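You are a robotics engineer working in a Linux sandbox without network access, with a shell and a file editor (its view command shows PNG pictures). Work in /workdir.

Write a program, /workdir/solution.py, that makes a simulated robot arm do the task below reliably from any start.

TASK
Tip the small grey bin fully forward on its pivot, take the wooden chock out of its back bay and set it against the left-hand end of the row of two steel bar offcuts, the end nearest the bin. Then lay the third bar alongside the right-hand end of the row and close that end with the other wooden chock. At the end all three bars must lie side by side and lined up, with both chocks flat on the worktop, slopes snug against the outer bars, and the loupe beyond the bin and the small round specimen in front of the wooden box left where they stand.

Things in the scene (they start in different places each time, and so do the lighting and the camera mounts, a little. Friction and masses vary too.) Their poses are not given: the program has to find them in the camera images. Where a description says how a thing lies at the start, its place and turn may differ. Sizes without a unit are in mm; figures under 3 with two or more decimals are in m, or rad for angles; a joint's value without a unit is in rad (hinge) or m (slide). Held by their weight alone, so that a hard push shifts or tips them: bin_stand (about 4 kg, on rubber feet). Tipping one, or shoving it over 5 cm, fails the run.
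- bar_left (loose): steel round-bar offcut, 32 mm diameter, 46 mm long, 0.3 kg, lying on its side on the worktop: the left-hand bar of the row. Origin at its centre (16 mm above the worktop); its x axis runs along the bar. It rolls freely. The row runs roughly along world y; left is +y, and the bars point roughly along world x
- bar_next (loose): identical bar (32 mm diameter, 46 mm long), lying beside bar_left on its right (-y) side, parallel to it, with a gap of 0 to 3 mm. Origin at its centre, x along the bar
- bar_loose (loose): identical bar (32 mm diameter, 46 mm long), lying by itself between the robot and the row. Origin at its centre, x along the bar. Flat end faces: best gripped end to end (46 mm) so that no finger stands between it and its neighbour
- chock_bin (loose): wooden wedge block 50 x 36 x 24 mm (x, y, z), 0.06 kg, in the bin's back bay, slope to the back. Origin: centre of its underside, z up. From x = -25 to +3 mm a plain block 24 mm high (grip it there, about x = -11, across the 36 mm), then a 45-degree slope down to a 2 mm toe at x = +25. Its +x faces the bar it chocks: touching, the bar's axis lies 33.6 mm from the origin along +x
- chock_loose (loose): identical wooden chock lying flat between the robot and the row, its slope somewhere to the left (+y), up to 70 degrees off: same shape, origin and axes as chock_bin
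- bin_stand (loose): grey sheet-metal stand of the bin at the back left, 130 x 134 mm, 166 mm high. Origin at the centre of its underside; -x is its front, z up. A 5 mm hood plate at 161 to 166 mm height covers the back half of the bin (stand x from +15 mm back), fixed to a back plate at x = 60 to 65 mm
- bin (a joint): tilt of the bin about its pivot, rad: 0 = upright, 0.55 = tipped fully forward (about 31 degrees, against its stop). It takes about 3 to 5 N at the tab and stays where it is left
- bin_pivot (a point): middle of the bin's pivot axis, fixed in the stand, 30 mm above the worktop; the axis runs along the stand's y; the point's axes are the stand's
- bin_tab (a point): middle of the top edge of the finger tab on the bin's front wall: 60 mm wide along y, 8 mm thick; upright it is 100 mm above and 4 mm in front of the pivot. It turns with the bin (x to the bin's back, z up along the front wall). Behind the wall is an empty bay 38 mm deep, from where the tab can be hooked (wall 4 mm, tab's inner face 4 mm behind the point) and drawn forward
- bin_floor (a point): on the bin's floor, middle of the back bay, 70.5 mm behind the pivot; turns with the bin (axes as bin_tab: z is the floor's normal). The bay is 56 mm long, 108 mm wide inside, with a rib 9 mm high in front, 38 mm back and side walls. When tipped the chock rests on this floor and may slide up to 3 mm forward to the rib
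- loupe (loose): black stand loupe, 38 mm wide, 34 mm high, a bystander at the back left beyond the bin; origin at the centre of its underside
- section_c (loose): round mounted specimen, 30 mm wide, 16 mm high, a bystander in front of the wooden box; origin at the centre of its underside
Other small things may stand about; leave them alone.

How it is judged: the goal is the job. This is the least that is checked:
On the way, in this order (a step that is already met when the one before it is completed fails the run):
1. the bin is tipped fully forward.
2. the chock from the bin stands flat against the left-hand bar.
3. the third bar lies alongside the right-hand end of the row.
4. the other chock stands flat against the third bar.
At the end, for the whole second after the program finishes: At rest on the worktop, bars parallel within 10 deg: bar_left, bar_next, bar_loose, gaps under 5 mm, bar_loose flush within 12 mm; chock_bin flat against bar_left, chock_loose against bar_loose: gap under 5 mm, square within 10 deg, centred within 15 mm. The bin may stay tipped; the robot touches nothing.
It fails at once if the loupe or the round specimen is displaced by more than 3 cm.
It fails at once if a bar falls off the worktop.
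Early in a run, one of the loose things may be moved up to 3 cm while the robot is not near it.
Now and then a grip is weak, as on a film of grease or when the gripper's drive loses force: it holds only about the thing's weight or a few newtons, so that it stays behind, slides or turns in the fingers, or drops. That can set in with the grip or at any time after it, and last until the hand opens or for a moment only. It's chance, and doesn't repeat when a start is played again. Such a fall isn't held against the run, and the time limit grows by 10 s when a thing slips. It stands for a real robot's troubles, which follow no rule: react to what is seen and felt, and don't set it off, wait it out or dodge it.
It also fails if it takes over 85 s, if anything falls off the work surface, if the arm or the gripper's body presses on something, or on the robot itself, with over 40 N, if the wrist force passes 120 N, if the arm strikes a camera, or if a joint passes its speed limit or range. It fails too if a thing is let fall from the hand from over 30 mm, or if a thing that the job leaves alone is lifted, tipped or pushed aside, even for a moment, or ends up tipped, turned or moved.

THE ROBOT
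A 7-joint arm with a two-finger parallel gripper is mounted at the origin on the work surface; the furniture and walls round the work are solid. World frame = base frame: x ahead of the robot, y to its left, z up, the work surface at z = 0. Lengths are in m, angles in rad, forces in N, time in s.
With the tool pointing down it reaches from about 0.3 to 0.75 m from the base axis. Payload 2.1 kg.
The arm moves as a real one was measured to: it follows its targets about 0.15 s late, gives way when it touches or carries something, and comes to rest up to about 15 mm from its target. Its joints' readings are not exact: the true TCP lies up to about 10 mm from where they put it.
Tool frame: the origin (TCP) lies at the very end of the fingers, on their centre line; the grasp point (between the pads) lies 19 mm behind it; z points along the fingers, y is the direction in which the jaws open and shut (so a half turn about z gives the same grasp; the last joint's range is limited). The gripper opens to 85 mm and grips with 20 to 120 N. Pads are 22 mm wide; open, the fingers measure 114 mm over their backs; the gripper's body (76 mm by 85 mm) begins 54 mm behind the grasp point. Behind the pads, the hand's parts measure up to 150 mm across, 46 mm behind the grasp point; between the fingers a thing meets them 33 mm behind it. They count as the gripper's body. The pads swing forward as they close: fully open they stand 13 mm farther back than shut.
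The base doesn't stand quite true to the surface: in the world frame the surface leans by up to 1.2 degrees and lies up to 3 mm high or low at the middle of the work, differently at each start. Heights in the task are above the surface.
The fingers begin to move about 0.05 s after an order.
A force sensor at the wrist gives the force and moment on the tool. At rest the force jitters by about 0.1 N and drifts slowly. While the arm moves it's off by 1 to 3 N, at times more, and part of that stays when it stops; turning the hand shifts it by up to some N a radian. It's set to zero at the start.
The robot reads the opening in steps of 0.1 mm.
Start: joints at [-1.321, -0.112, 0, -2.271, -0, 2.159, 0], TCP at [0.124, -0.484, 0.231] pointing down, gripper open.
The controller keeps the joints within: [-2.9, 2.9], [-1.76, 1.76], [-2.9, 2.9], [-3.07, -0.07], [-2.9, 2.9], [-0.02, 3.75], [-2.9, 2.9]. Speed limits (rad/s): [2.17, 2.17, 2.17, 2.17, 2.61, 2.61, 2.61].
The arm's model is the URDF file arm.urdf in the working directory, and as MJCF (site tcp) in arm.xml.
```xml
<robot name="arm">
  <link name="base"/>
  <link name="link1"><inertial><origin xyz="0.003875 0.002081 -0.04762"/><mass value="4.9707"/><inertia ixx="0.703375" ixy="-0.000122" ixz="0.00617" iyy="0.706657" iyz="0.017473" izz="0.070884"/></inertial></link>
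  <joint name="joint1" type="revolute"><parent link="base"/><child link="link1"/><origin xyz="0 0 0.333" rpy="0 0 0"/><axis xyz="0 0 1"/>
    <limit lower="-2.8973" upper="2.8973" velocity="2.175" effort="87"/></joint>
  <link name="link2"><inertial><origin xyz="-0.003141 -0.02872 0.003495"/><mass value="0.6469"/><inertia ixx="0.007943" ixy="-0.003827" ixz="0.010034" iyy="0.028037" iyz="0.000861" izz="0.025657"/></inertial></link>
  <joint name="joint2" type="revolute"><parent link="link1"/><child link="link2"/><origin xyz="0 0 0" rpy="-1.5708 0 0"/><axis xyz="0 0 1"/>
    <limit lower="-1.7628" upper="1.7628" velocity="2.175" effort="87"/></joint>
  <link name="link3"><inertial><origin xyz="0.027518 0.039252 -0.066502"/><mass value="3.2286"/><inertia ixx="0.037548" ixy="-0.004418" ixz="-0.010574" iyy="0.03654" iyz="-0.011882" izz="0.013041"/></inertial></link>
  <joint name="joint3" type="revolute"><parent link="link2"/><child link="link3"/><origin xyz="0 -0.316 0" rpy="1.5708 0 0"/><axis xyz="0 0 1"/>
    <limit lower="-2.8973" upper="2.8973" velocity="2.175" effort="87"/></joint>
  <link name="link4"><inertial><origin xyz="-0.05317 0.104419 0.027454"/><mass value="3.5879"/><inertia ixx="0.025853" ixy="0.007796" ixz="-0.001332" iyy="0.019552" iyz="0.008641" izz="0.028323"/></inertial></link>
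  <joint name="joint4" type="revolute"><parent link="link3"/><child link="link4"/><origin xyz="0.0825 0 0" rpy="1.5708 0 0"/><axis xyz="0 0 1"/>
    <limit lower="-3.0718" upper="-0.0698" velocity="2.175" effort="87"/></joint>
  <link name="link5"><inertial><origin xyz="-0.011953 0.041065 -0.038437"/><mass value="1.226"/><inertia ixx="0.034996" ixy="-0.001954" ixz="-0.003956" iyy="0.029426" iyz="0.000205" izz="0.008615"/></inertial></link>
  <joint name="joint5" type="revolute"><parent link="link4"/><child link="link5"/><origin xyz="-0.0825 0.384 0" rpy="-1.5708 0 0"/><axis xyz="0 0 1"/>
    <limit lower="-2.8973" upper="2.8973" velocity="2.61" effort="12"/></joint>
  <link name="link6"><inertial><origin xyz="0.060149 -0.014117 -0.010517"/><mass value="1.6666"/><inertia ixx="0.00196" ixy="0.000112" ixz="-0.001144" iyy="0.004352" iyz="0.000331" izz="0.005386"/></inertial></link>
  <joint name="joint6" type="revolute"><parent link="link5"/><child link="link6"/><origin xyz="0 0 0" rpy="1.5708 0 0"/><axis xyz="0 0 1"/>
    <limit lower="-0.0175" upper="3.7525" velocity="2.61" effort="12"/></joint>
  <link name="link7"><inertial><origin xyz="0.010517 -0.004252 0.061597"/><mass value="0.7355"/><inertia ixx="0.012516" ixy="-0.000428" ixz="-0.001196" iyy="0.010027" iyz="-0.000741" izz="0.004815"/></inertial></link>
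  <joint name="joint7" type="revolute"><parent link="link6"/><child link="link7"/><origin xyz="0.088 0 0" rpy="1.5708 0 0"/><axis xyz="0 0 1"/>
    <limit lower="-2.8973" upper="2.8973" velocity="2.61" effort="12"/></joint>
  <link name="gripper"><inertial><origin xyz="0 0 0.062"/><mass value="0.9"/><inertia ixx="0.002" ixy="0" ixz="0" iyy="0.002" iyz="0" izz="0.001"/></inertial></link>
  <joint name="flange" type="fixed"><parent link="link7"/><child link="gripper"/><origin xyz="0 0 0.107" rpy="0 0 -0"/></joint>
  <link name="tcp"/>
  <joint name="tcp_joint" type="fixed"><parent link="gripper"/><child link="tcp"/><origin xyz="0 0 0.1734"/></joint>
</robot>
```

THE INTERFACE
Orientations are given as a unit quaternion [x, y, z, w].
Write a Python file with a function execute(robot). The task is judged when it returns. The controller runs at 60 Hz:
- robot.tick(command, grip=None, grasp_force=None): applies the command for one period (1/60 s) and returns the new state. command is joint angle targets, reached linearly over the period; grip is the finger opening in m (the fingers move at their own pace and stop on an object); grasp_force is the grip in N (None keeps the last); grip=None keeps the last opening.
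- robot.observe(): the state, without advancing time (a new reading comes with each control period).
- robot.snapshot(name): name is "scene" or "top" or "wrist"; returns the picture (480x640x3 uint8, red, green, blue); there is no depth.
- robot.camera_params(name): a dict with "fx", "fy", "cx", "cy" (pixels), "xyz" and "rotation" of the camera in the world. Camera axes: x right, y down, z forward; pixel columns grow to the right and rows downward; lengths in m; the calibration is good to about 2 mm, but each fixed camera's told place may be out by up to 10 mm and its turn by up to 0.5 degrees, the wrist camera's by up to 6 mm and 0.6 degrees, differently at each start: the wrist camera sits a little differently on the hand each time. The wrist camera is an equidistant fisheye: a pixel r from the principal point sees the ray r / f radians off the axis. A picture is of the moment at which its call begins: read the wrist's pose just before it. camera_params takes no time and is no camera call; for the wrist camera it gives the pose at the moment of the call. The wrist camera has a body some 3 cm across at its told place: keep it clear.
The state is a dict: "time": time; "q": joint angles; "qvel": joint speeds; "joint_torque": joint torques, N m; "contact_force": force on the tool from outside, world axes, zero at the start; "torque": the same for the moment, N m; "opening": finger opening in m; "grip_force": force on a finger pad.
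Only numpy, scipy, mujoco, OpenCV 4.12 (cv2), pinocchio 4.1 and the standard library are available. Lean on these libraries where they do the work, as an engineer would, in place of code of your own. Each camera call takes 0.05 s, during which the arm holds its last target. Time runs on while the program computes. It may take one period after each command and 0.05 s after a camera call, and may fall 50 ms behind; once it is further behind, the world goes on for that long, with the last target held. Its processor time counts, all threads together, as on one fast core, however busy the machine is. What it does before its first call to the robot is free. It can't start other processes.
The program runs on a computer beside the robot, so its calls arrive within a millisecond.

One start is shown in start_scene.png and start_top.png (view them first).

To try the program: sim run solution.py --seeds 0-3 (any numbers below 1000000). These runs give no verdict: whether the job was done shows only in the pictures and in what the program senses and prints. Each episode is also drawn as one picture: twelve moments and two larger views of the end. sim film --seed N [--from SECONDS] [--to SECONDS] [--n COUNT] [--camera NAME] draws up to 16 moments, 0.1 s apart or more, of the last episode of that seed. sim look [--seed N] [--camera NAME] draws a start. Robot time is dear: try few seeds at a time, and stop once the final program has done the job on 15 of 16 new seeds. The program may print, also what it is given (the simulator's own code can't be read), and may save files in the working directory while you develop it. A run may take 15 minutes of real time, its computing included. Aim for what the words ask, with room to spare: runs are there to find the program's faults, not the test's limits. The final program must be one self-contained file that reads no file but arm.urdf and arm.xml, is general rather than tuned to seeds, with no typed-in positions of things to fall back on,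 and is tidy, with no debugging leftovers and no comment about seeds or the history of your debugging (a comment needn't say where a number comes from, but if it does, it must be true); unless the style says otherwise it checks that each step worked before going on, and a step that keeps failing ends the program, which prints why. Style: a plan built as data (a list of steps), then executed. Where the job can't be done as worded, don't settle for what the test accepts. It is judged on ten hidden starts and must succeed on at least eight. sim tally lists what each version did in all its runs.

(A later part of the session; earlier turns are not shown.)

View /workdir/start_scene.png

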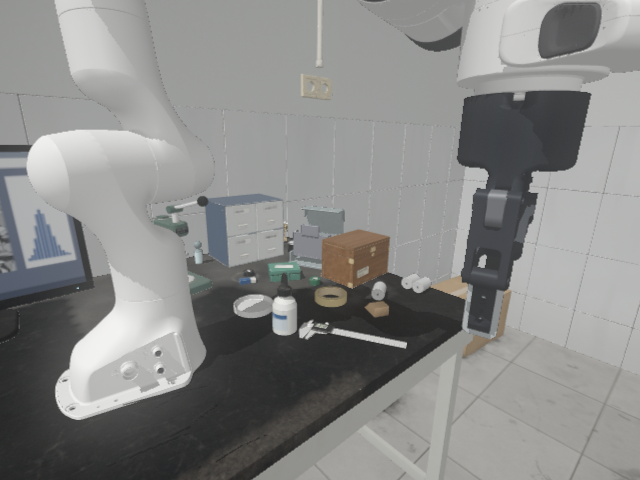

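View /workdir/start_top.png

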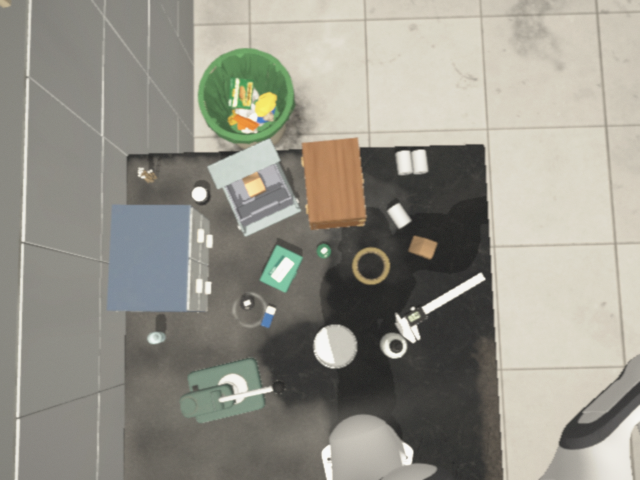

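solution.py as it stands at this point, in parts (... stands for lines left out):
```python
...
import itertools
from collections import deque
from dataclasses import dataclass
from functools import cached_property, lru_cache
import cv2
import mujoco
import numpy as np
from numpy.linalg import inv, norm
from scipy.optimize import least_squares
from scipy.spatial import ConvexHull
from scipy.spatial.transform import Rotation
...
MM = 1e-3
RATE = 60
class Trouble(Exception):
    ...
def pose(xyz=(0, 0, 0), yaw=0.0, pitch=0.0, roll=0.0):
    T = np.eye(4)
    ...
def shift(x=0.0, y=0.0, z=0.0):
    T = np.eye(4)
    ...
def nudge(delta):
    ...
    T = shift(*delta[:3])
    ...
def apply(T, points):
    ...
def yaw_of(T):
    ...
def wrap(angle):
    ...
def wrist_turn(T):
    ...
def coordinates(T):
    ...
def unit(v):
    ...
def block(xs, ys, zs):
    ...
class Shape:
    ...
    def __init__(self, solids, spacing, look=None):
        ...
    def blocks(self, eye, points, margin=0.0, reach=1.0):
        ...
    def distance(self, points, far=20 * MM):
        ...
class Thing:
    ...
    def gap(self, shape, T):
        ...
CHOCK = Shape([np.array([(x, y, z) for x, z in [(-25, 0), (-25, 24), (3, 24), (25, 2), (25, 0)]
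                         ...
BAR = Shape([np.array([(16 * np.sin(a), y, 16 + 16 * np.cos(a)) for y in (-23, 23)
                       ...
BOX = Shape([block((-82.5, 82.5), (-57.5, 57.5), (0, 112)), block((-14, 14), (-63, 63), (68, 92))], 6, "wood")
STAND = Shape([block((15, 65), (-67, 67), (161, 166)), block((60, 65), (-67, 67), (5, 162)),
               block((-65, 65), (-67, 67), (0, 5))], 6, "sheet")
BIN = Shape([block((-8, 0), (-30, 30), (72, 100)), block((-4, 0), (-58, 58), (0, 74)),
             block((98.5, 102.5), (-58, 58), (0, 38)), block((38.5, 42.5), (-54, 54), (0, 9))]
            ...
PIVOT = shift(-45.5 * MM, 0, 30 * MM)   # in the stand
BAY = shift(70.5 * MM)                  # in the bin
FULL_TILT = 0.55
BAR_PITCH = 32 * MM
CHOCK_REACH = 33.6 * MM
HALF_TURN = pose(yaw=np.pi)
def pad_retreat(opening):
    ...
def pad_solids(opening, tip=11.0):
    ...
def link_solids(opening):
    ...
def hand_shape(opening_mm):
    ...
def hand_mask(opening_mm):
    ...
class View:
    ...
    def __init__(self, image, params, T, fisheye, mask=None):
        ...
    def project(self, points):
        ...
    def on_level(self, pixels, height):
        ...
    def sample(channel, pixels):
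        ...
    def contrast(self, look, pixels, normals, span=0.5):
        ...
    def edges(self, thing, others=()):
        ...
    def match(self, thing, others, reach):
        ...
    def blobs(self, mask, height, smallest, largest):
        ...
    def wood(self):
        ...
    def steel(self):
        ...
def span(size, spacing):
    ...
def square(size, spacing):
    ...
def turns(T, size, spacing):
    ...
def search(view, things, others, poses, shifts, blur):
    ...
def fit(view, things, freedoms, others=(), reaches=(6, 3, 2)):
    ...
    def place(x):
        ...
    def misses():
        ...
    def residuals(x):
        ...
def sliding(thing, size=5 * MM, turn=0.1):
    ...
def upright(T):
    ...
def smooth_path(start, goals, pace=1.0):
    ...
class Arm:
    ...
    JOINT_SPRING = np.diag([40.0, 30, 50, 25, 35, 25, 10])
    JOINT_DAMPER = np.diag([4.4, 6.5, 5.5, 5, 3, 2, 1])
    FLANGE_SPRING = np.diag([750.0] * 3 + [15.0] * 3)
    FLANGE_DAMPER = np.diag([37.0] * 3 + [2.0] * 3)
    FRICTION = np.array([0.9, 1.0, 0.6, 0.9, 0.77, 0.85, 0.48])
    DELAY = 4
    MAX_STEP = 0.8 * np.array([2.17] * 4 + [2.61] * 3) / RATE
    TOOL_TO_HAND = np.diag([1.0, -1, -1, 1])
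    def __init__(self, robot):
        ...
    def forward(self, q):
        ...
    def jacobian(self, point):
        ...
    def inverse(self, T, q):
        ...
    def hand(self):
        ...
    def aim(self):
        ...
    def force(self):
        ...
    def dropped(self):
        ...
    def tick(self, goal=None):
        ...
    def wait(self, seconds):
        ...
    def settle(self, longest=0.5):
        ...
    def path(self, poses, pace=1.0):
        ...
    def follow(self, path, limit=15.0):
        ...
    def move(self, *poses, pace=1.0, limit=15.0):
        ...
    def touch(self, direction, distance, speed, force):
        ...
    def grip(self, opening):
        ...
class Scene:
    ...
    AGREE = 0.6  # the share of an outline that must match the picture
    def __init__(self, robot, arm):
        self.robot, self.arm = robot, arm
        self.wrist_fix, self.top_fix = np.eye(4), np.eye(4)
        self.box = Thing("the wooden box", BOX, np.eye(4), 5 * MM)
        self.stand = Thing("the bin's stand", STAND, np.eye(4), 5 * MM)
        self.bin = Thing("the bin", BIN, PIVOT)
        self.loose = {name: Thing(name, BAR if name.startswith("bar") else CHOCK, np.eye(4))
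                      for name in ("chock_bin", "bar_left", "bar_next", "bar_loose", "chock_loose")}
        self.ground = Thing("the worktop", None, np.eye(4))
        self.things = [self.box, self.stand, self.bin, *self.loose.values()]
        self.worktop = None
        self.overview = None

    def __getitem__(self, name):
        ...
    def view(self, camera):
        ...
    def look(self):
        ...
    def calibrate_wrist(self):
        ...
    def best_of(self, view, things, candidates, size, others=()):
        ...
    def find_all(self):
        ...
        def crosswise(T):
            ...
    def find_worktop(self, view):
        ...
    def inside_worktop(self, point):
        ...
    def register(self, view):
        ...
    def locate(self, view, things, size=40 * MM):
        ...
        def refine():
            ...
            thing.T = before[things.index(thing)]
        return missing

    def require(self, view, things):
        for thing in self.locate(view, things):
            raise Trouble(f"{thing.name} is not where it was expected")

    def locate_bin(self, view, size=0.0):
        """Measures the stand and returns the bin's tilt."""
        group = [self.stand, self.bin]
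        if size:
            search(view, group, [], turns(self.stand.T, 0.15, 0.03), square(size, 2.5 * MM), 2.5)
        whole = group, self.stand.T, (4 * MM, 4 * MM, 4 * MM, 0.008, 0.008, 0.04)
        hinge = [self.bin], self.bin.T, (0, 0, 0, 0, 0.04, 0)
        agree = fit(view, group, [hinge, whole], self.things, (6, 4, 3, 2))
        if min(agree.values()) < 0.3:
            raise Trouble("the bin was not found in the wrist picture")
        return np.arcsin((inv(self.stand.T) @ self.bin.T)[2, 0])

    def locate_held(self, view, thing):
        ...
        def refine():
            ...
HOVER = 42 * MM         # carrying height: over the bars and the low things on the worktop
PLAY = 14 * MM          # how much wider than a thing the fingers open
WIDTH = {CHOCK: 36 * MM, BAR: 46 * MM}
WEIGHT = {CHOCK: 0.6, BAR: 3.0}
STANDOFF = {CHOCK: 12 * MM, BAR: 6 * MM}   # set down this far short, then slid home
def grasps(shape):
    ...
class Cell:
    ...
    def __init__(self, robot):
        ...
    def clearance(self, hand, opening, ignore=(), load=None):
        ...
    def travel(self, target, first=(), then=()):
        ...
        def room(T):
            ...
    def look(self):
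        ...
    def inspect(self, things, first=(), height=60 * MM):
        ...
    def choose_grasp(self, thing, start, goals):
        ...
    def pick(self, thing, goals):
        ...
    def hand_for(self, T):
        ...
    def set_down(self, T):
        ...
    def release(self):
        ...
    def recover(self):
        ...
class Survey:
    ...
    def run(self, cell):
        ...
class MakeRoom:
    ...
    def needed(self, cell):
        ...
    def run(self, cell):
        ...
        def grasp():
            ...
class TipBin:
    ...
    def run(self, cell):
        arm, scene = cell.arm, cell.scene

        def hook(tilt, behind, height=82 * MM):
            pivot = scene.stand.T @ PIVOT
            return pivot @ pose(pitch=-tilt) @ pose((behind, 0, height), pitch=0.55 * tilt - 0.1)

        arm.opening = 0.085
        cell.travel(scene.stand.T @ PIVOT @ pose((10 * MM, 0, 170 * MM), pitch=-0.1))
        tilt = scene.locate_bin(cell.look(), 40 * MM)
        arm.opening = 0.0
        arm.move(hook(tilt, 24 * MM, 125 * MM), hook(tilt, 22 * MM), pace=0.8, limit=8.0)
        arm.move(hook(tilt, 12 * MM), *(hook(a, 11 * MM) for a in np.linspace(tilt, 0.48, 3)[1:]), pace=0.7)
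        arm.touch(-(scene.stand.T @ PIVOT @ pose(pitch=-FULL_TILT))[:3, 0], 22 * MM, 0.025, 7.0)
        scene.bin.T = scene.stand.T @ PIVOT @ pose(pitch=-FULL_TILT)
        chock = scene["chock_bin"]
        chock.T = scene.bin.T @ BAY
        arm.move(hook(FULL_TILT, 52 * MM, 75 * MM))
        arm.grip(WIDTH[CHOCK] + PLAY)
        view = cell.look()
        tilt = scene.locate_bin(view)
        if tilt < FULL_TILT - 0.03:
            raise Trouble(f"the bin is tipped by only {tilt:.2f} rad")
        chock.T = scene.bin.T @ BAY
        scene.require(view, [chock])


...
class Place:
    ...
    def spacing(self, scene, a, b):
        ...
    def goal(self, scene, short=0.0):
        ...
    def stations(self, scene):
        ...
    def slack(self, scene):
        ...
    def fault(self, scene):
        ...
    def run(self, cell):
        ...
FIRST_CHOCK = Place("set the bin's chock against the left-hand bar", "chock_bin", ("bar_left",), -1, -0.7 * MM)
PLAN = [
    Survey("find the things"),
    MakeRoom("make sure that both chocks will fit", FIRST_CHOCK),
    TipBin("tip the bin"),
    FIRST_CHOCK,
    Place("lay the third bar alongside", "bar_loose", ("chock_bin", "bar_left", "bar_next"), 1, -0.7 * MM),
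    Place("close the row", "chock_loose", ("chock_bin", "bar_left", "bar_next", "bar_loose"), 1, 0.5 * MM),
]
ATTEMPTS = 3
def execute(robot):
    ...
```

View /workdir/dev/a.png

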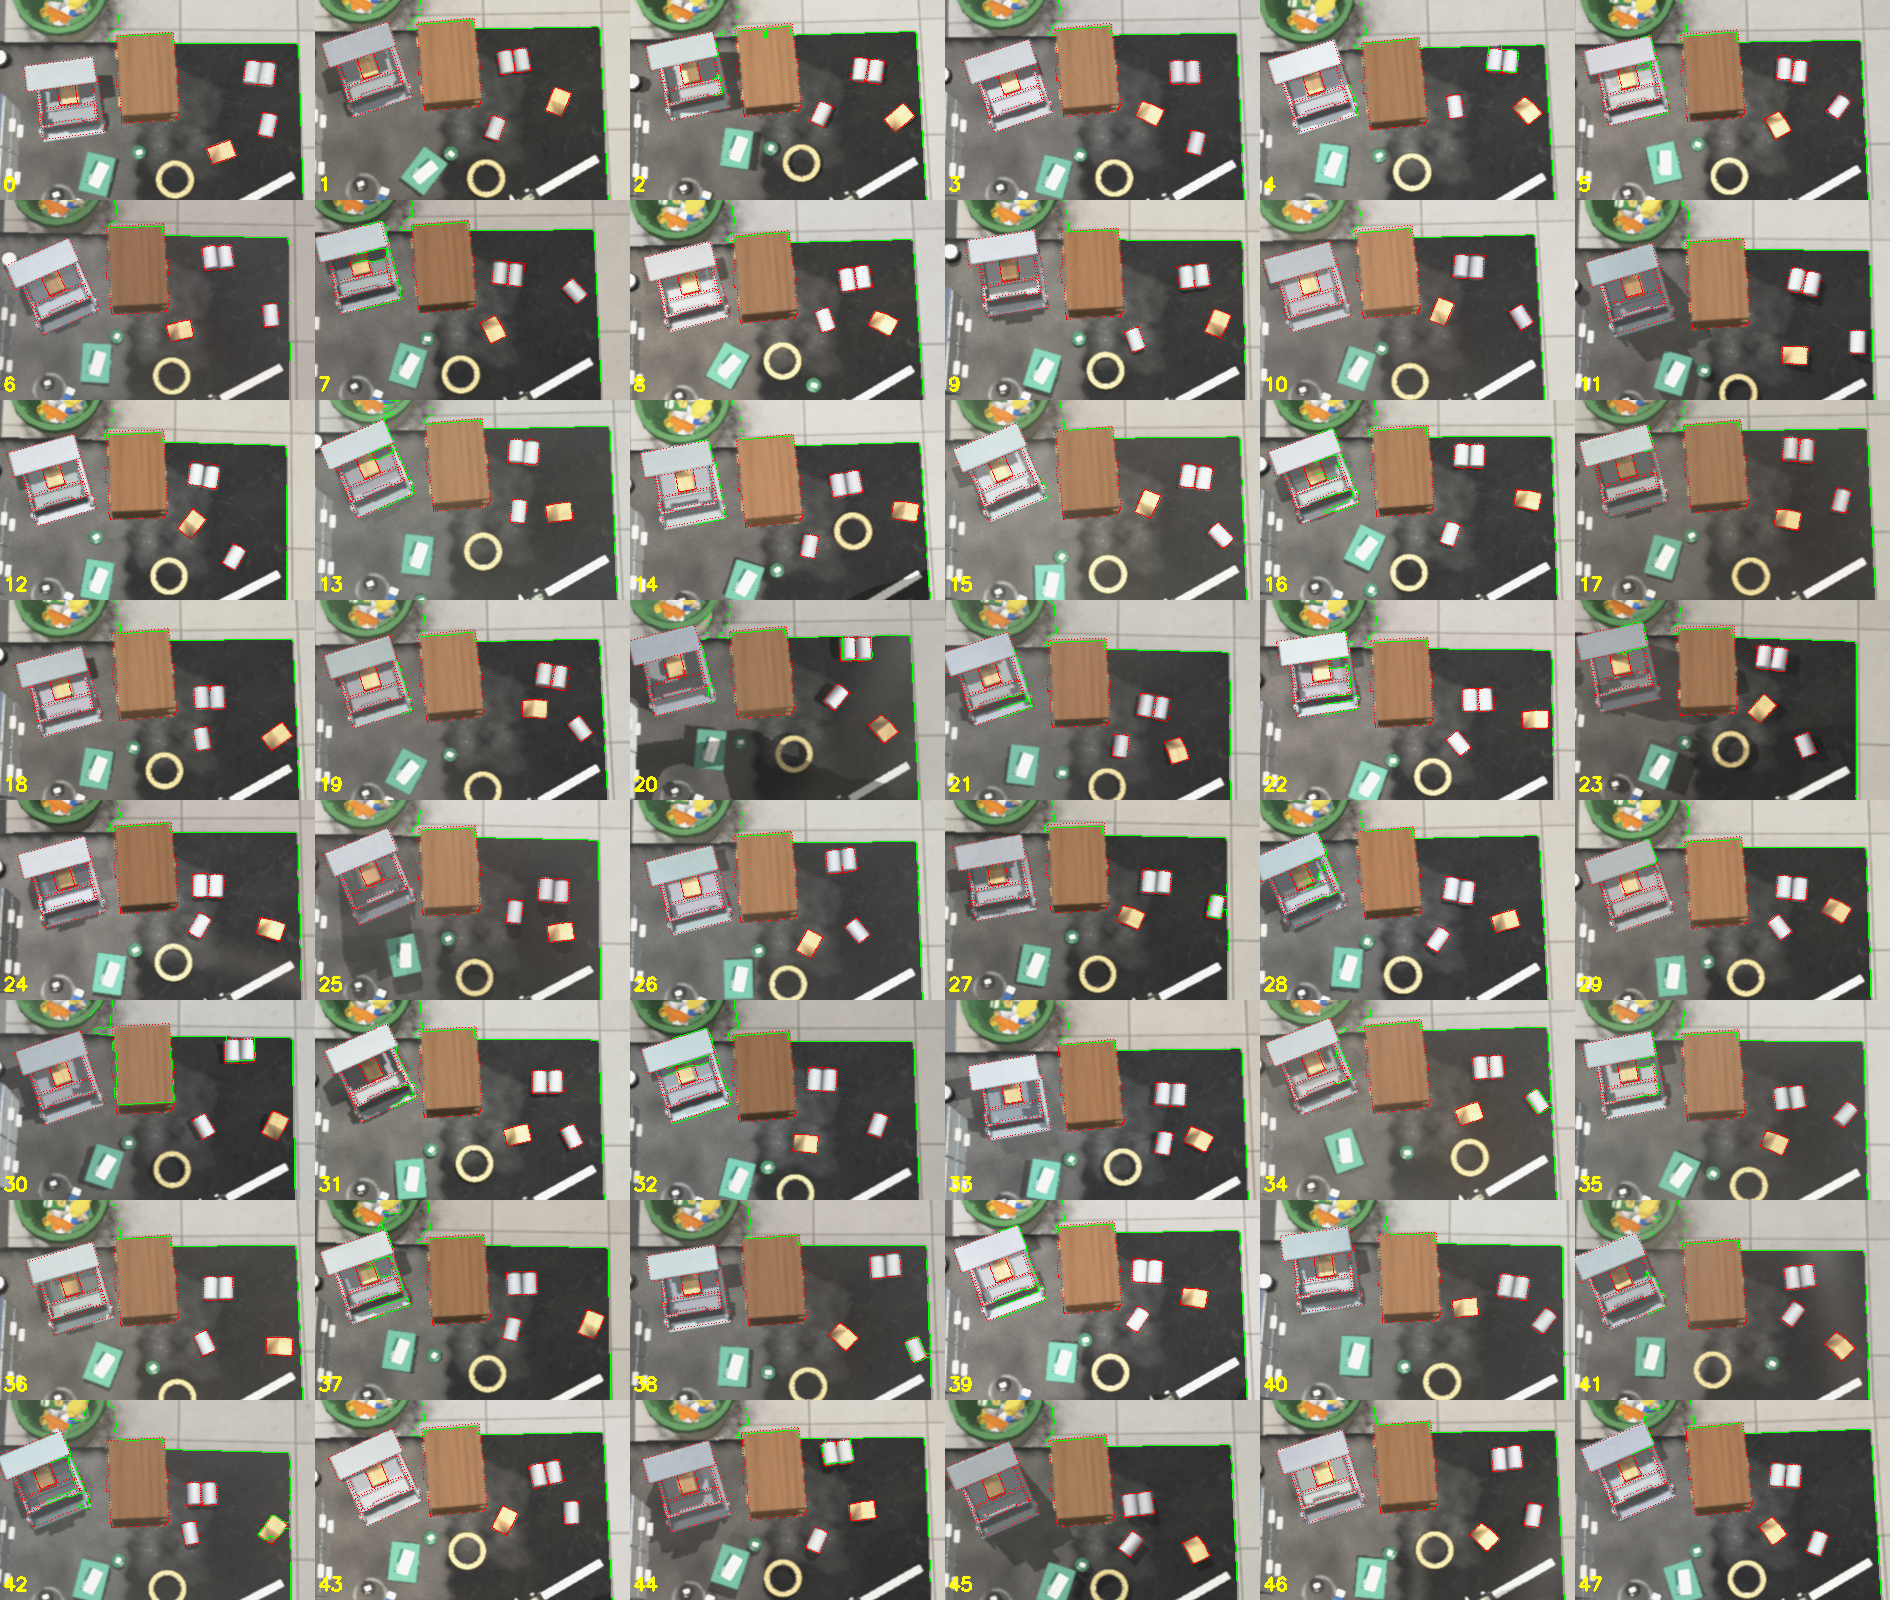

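```bash
cd /workdir; cat > dev/rec.py <<'E'
import sys,pickle,time,os,traceback
sys.path.insert(0,'/workdir')
import numpy as np, solution as S
LOG=dict(ticks=[],shots=[],fits=[],events=[])
class Rec:
    def __init__(s,r): s.r=r;s.t=0
    def observe(s): return s.r.observe()
    def camera_params(s,n): return s.r.camera_params(n)
    def snapshot(s,n):
        st=s.r.observe();c=s.r.camera_params(n);im=s.r.snapshot(n);LOG['shots'].append((n,st,c,im));return im
    def tick(s,c,g=None,f=None):
        st=s.r.tick(c,g,f);s.t=st['time'];LOG['ticks'].append((c,g,st,CELL[0].arm.goal.copy()));return st
CELL=[];_fit=S.fit;_init=S.Cell.__init__
def init(s,r): _init(s,r);CELL.append(s)
S.Cell.__init__=init
def fit(view,things,fr,others=(),*a,**k):
    r=_fit(view,things,fr,others,*a,**k)
    LOG['fits'].append(dict(shot=len(LOG['shots'])-1,T=view.T,mask=view.mask and view.mask.T,names=[t.name for t in things],agree=[r[t] for t in things],poses={t.name:t.T for t in [*things,*others]}))
    return r
S.fit=fit
def wrapm(c,n):
    f=getattr(c,n)
    def g(*a,**k):
        t=CELL[0].arm.state['time']
        try: r=f(*a,**k)
        except S.Trouble as e: LOG['events'].append((t,CELL[0].arm.state['time'],n,'!'+str(e)));raise
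        LOG['events'].append((t,CELL[0].arm.state['time'],n,r if isinstance(r,(bool,float)) else ''));return r
    setattr(c,n,g)
for n in ('move','touch','grip','settle'): wrapm(S.Arm,n)
wrapm(S.Scene,'locate_bin')
def execute(robot):
    try: S.execute(Rec(robot))
    except Exception: traceback.print_exc(file=sys.stdout)
    sc=CELL[0].scene;row=sc['bar_left'].T
    print('final',' '.join(f"{n}:({e[0,3]*1e3:.1f},{e[1,3]*1e3:.1f},{np.degrees(S.yaw_of(e)):.0f})" for n,t in sc.loose.items() for e in [np.linalg.inv(row)@t.T]),'fix',(sc.wrist_fix[:3,3]*1e3).round(1))
    name=f'/workdir/dev/runs/{int(time.time()*1000)%10**8}.pkl';print(name)
    pickle.dump(LOG,open(name,'wb'))
E
cat > dev/show.py <<'E'
import sys,pickle,glob,os;sys.path.insert(0,'/workdir')
from solution import *
np.set_printoptions(precision=1,suppress=True,linewidth=200)
def load(k): return pickle.load(open(f'/workdir/dev/runs/{k}.pkl','rb'))
def shape(n): return BAR if n.startswith('bar') else CHOCK if n.startswith('chock') else {'the wooden box':BOX,"the bin's stand":STAND,'the bin':BIN}.get(n)
def mkview(L,f):
    n,st,c,im=L['shots'][f['shot']]
    return View(im,c,f['T'],n=='wrist',None if f['mask'] is None else Thing('hand',hand_mask(2*round(st['opening']*500)),f['mask']))
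def overlay(L,sel=None,Z=1):
    ims=[]
    for i,(n,st,c,im) in enumerate(L['shots']):
        if (sel and i not in sel) or (not sel and i<2): continue
        out=cv2.resize((255*(im[...,::-1]/255)**.75).astype(np.uint8),None,fx=Z,fy=Z,interpolation=cv2.INTER_CUBIC);fs=[f for f in L['fits'] if f['shot']==i];txt={}
        if fs:
            f=fs[-1];v=mkview(L,f);P={}
            for g in fs: P.update(g['poses']);txt.update(zip(g['names'],g['agree']))
            th=[Thing(k,shape(k),T) for k,T in P.items() if shape(k)]
            for t in th:
                if t.name in txt:
                    for p in v.edges(t,th)[1]: cv2.circle(out,tuple(((p+.5)*Z-.5).round().astype(int)),1 if Z>1 else 0,(0,0,255),-1)
        cv2.putText(out,f"#{i} {st['time']:.1f} "+' '.join(f'{k[-7:]}:{a:.2f}' for k,a in txt.items()),(3,470*Z),0,.45,(0,255,255),1);ims.append(out)
    w=max(1,int(3//Z));ims+=[ims[0]*0]*(-len(ims)%w)
    cv2.imwrite('/workdir/dev/a.png',np.vstack([np.hstack(ims[i:i+w]) for i in range(0,len(ims),w)]))
def trace(L,a,b,step=3):
    class R:
        def observe(s): return L['ticks'][0][2]
    A=Arm(R())
    for c,g,st,goal in [k for k in L['ticks'] if a<=k[2]['time']<=b][::step]:
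        H=A.forward(st['q']);print(f"{st['time']:.2f}",H[:3,3]*1e3,'err',(goal[:3]-H[:3,3])*1e3,'F',st['contact_force'],f"op {st['opening']*1e3:.1f} gf {st['grip_force']:.1f}")
def events(L):
    T=np.array([k[2]['time'] for k in L['ticks']]);F=np.array([k[2]['contact_force'] for k in L['ticks']])
    for a,b,n,r in L['events']:
        i=min(np.searchsorted(T,a),len(T)-1);j=min(np.searchsorted(T,b),len(T)-1);print(f'{a:.2f}-{b:.2f} {n} {r} F',F[j],f"max dF {norm(F[i:j+1]-F[i],axis=1).max():.1f} gf {L['ticks'][j][2]['grip_force']:.0f}")
if __name__=='__main__':
    L=load(sys.argv[1])
    if sys.argv[2]=='e': events(L)
    if sys.argv[2]=='o': overlay(L,[int(k) for k in sys.argv[4:]],float(sys.argv[3]) if '.' in sys.argv[3] else int(sys.argv[3]))
    if sys.argv[2]=='t': trace(L,*map(float,sys.argv[3:5]),*map(int,sys.argv[5:]))
E
mkdir -p dev/runs; sim run dev/rec.py --seeds 1; k=$(basename $(ls -t dev/runs/*|head -1) .pkl); python3 dev/show.py $k e; python3 dev/show.py $k o 1
```

View /workdir/dev/a.png

```text
seed 1: ran (39.53 s, 1.3 s of it while the program computed)
  peaks (forces smoothed over 0.04 s; joint_speed as a share of its limit): {'wrist_N': 11.1, 'joint_speed': 0.74}
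  printed:
      2.6 s  done: find the things
    the row is shifted by +35 mm to make room for a chock
      7.6 s  done: make sure that both chocks will fit
     12.9 s  done: tip the bin
     22.1 s  done: set the bin's chock against the left-hand bar
     30.4 s  done: lay the third bar alongside
     38.1 s  done: close the row
    final chock_bin:(-33.4,0.9,1) bar_left:(0.0,0.0,-0) bar_next:(34.1,0.1,-1) bar_loose:(65.6,0.3,0) chock_loose:(99.9,0.8,-180) fix [-2.5  4.  -0.4]
    /workdir/dev/runs/18114539.pkl
seed 1 drawn, picture: /workdir/pics/film_4_1.png
1 run
0.05-2.44 move  F [ 0.2  0.6 -0. ] max dF 5.4 gf 0
2.44-2.58 settle  F [-0.1  0.4 -0.2] max dF 0.5 gf 0
2.58-3.79 move  F [ 0.8  0.8 -1.5] max dF 5.0 gf 0
3.79-3.92 settle  F [-0.3  0.2 -0.5] max dF 2.1 gf 0
3.92-4.93 move  F [-0.5 -0.  -1.8] max dF 2.8 gf 0
4.93-5.08 settle  F [-0.1  0.3  0.2] max dF 2.4 gf 0
5.08-5.32 grip 0.045156 F [-0.  -0.1 -1.2] max dF 8.3 gf 53
5.32-6.27 move  F [-0.2  0.9 -1.6] max dF 6.0 gf 52
6.27-6.40 settle  F [-0.2  0.9 -1.4] max dF 0.4 gf 52
6.40-6.67 grip 0.060066 F [-0.1  0.   0.3] max dF 1.9 gf 0
6.67-7.38 move  F [-0.5 -3.1  0.9] max dF 5.3 gf 0
7.38-7.62 settle  F [-0.   0.7 -0.3] max dF 3.9 gf 0
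7.62-9.18 move  F [0.1 2.3 0.6] max dF 4.6 gf 0
9.18-9.32 settle  F [0.  1.9 0.1] max dF 0.9 gf 0
9.32-9.32 locate_bin 0.0032505743860681887 F [0.  1.9 0.1] max dF 0.0 gf 0
9.32-10.26 move  F [ 0.6  1.3 -0.7] max dF 2.7 gf 0
10.26-11.12 move  F [ 3.3  4.1 -3.6] max dF 7.8 gf 2
11.12-11.89 touch True F [3.  4.9 1. ] max dF 8.4 gf 1
11.89-12.31 move  F [2.6 2.1 1.6] max dF 6.7 gf 0
12.31-12.79 grip 0.049984 F [-0.3  1.6  0.8] max dF 3.6 gf 0
12.79-12.93 settle  F [-0.1  1.7  0.6] max dF 0.6 gf 0
12.93-12.93 locate_bin 0.527516737140523 F [-0.1  1.7  0.6] max dF 0.0 gf 0
12.93-13.43 move  F [ 1.4  1.6 -1.6] max dF 2.8 gf 0
13.43-13.76 settle  F [-0.   1.7  0.5] max dF 3.5 gf 0
13.76-14.44 move  F [ 0.2  2.4 -1.9] max dF 3.5 gf 0
14.44-14.57 settle  F [-0.1  1.7  0.4] max dF 2.6 gf 0
14.57-14.81 grip 0.034932000000000005 F [ 0.   1.4 -0.3] max dF 1.8 gf 52
14.81-17.26 move  F [-0.4 -0.4 -4.1] max dF 5.3 gf 52
17.26-17.49 settle  F [ 0.4 -0.1  0. ] max dF 4.4 gf 52
17.49-18.69 move  F [ 0.2 -0.3 -2. ] max dF 2.9 gf 52
18.69-19.23 touch True F [ 1.3 -0.6  0.4] max dF 13.1 gf 52
19.23-19.38 settle  F [ 1.  -0.7  1.6] max dF 5.3 gf 52
19.38-20.68 move  F [ 0.1  0.  -0.3] max dF 2.8 gf 52
20.88-21.12 grip 0.049984 F [ 0.  -0.1 -0.1] max dF 0.8 gf 0
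21.12-21.91 move  F [-0.9 -2.6  0.5] max dF 4.3 gf 0
21.91-22.09 settle  F [ 0.1  0.6 -0.5] max dF 3.6 gf 0
22.09-22.99 move  F [-1.6  0.5  0.3] max dF 5.6 gf 0
22.99-23.46 settle  F [-0.6 -0.1  0.1] max dF 1.5 gf 0
23.46-23.79 move  F [-1.3 -3.   0.9] max dF 3.0 gf 0
23.79-24.09 settle  F [-0.6  0.3 -0.1] max dF 4.1 gf 0
24.09-24.77 move  F [-0.   0.2 -2.3] max dF 3.0 gf 0
24.77-24.96 settle  F [-0.1 -0.2 -0.1] max dF 2.9 gf 0
24.96-25.19 grip 0.045298000000000005 F [ 0.  -0.1 -3.1] max dF 8.4 gf 52
25.19-26.34 move  F [ 1.7 -0.6 -3.6] max dF 6.2 gf 52
26.34-26.48 settle  F [-0.2  0.4 -3.4] max dF 2.4 gf 52
26.48-27.16 move  F [ 0.1  0.2 -5.2] max dF 3.8 gf 52
27.16-27.73 touch True F [ 0.7 -0.1 -2.1] max dF 21.7 gf 52
27.73-27.86 settle  F [-0.5  0.2  0.6] max dF 10.4 gf 52
27.86-29.16 move  F [ 0.3 -1.7  0.1] max dF 2.3 gf 52
29.36-29.62 grip 0.060066 F [0.6 0.  0. ] max dF 2.6 gf 0
29.62-30.24 move  F [ 0.1 -1.4  1.5] max dF 3.5 gf 0
30.24-30.38 settle  F [0.2 0.2 0.1] max dF 2.6 gf 0
30.38-31.51 move  F [ 0.2  0.8 -0. ] max dF 3.7 gf 0
31.51-31.64 settle  F [0.7 1.  0.3] max dF 1.0 gf 0
31.64-32.38 move  F [ 0.5  2.  -1.9] max dF 2.4 gf 0
32.38-32.54 settle  F [0.7 1.3 0.3] max dF 2.6 gf 0
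32.54-32.77 grip 0.035074 F [0.2 1.2 0.2] max dF 7.1 gf 51
32.77-34.06 move  F [ 0.4 -0.4 -0.4] max dF 4.1 gf 51
34.06-34.19 settle  F [-0.  -0.  -0.3] max dF 1.0 gf 51
34.19-34.88 move  F [ 0.4 -0.8 -3. ] max dF 2.9 gf 51
34.88-35.52 touch True F [ 1.2 -0.4  0.9] max dF 9.1 gf 51
35.52-35.66 settle  F [-0.3  0.   0.8] max dF 3.6 gf 51
35.66-36.96 move  F [ 0.1 -2.7  2.4] max dF 3.2 gf 52
37.16-37.41 grip 0.049984 F [ 0.1  1.1 -0.1] max dF 5.0 gf 0
37.41-37.99 move  F [-0.6 -0.8  1. ] max dF 2.7 gf 0
37.99-38.12 settle  F [-0.4  0.2  0.2] max dF 1.9 gf 0
```

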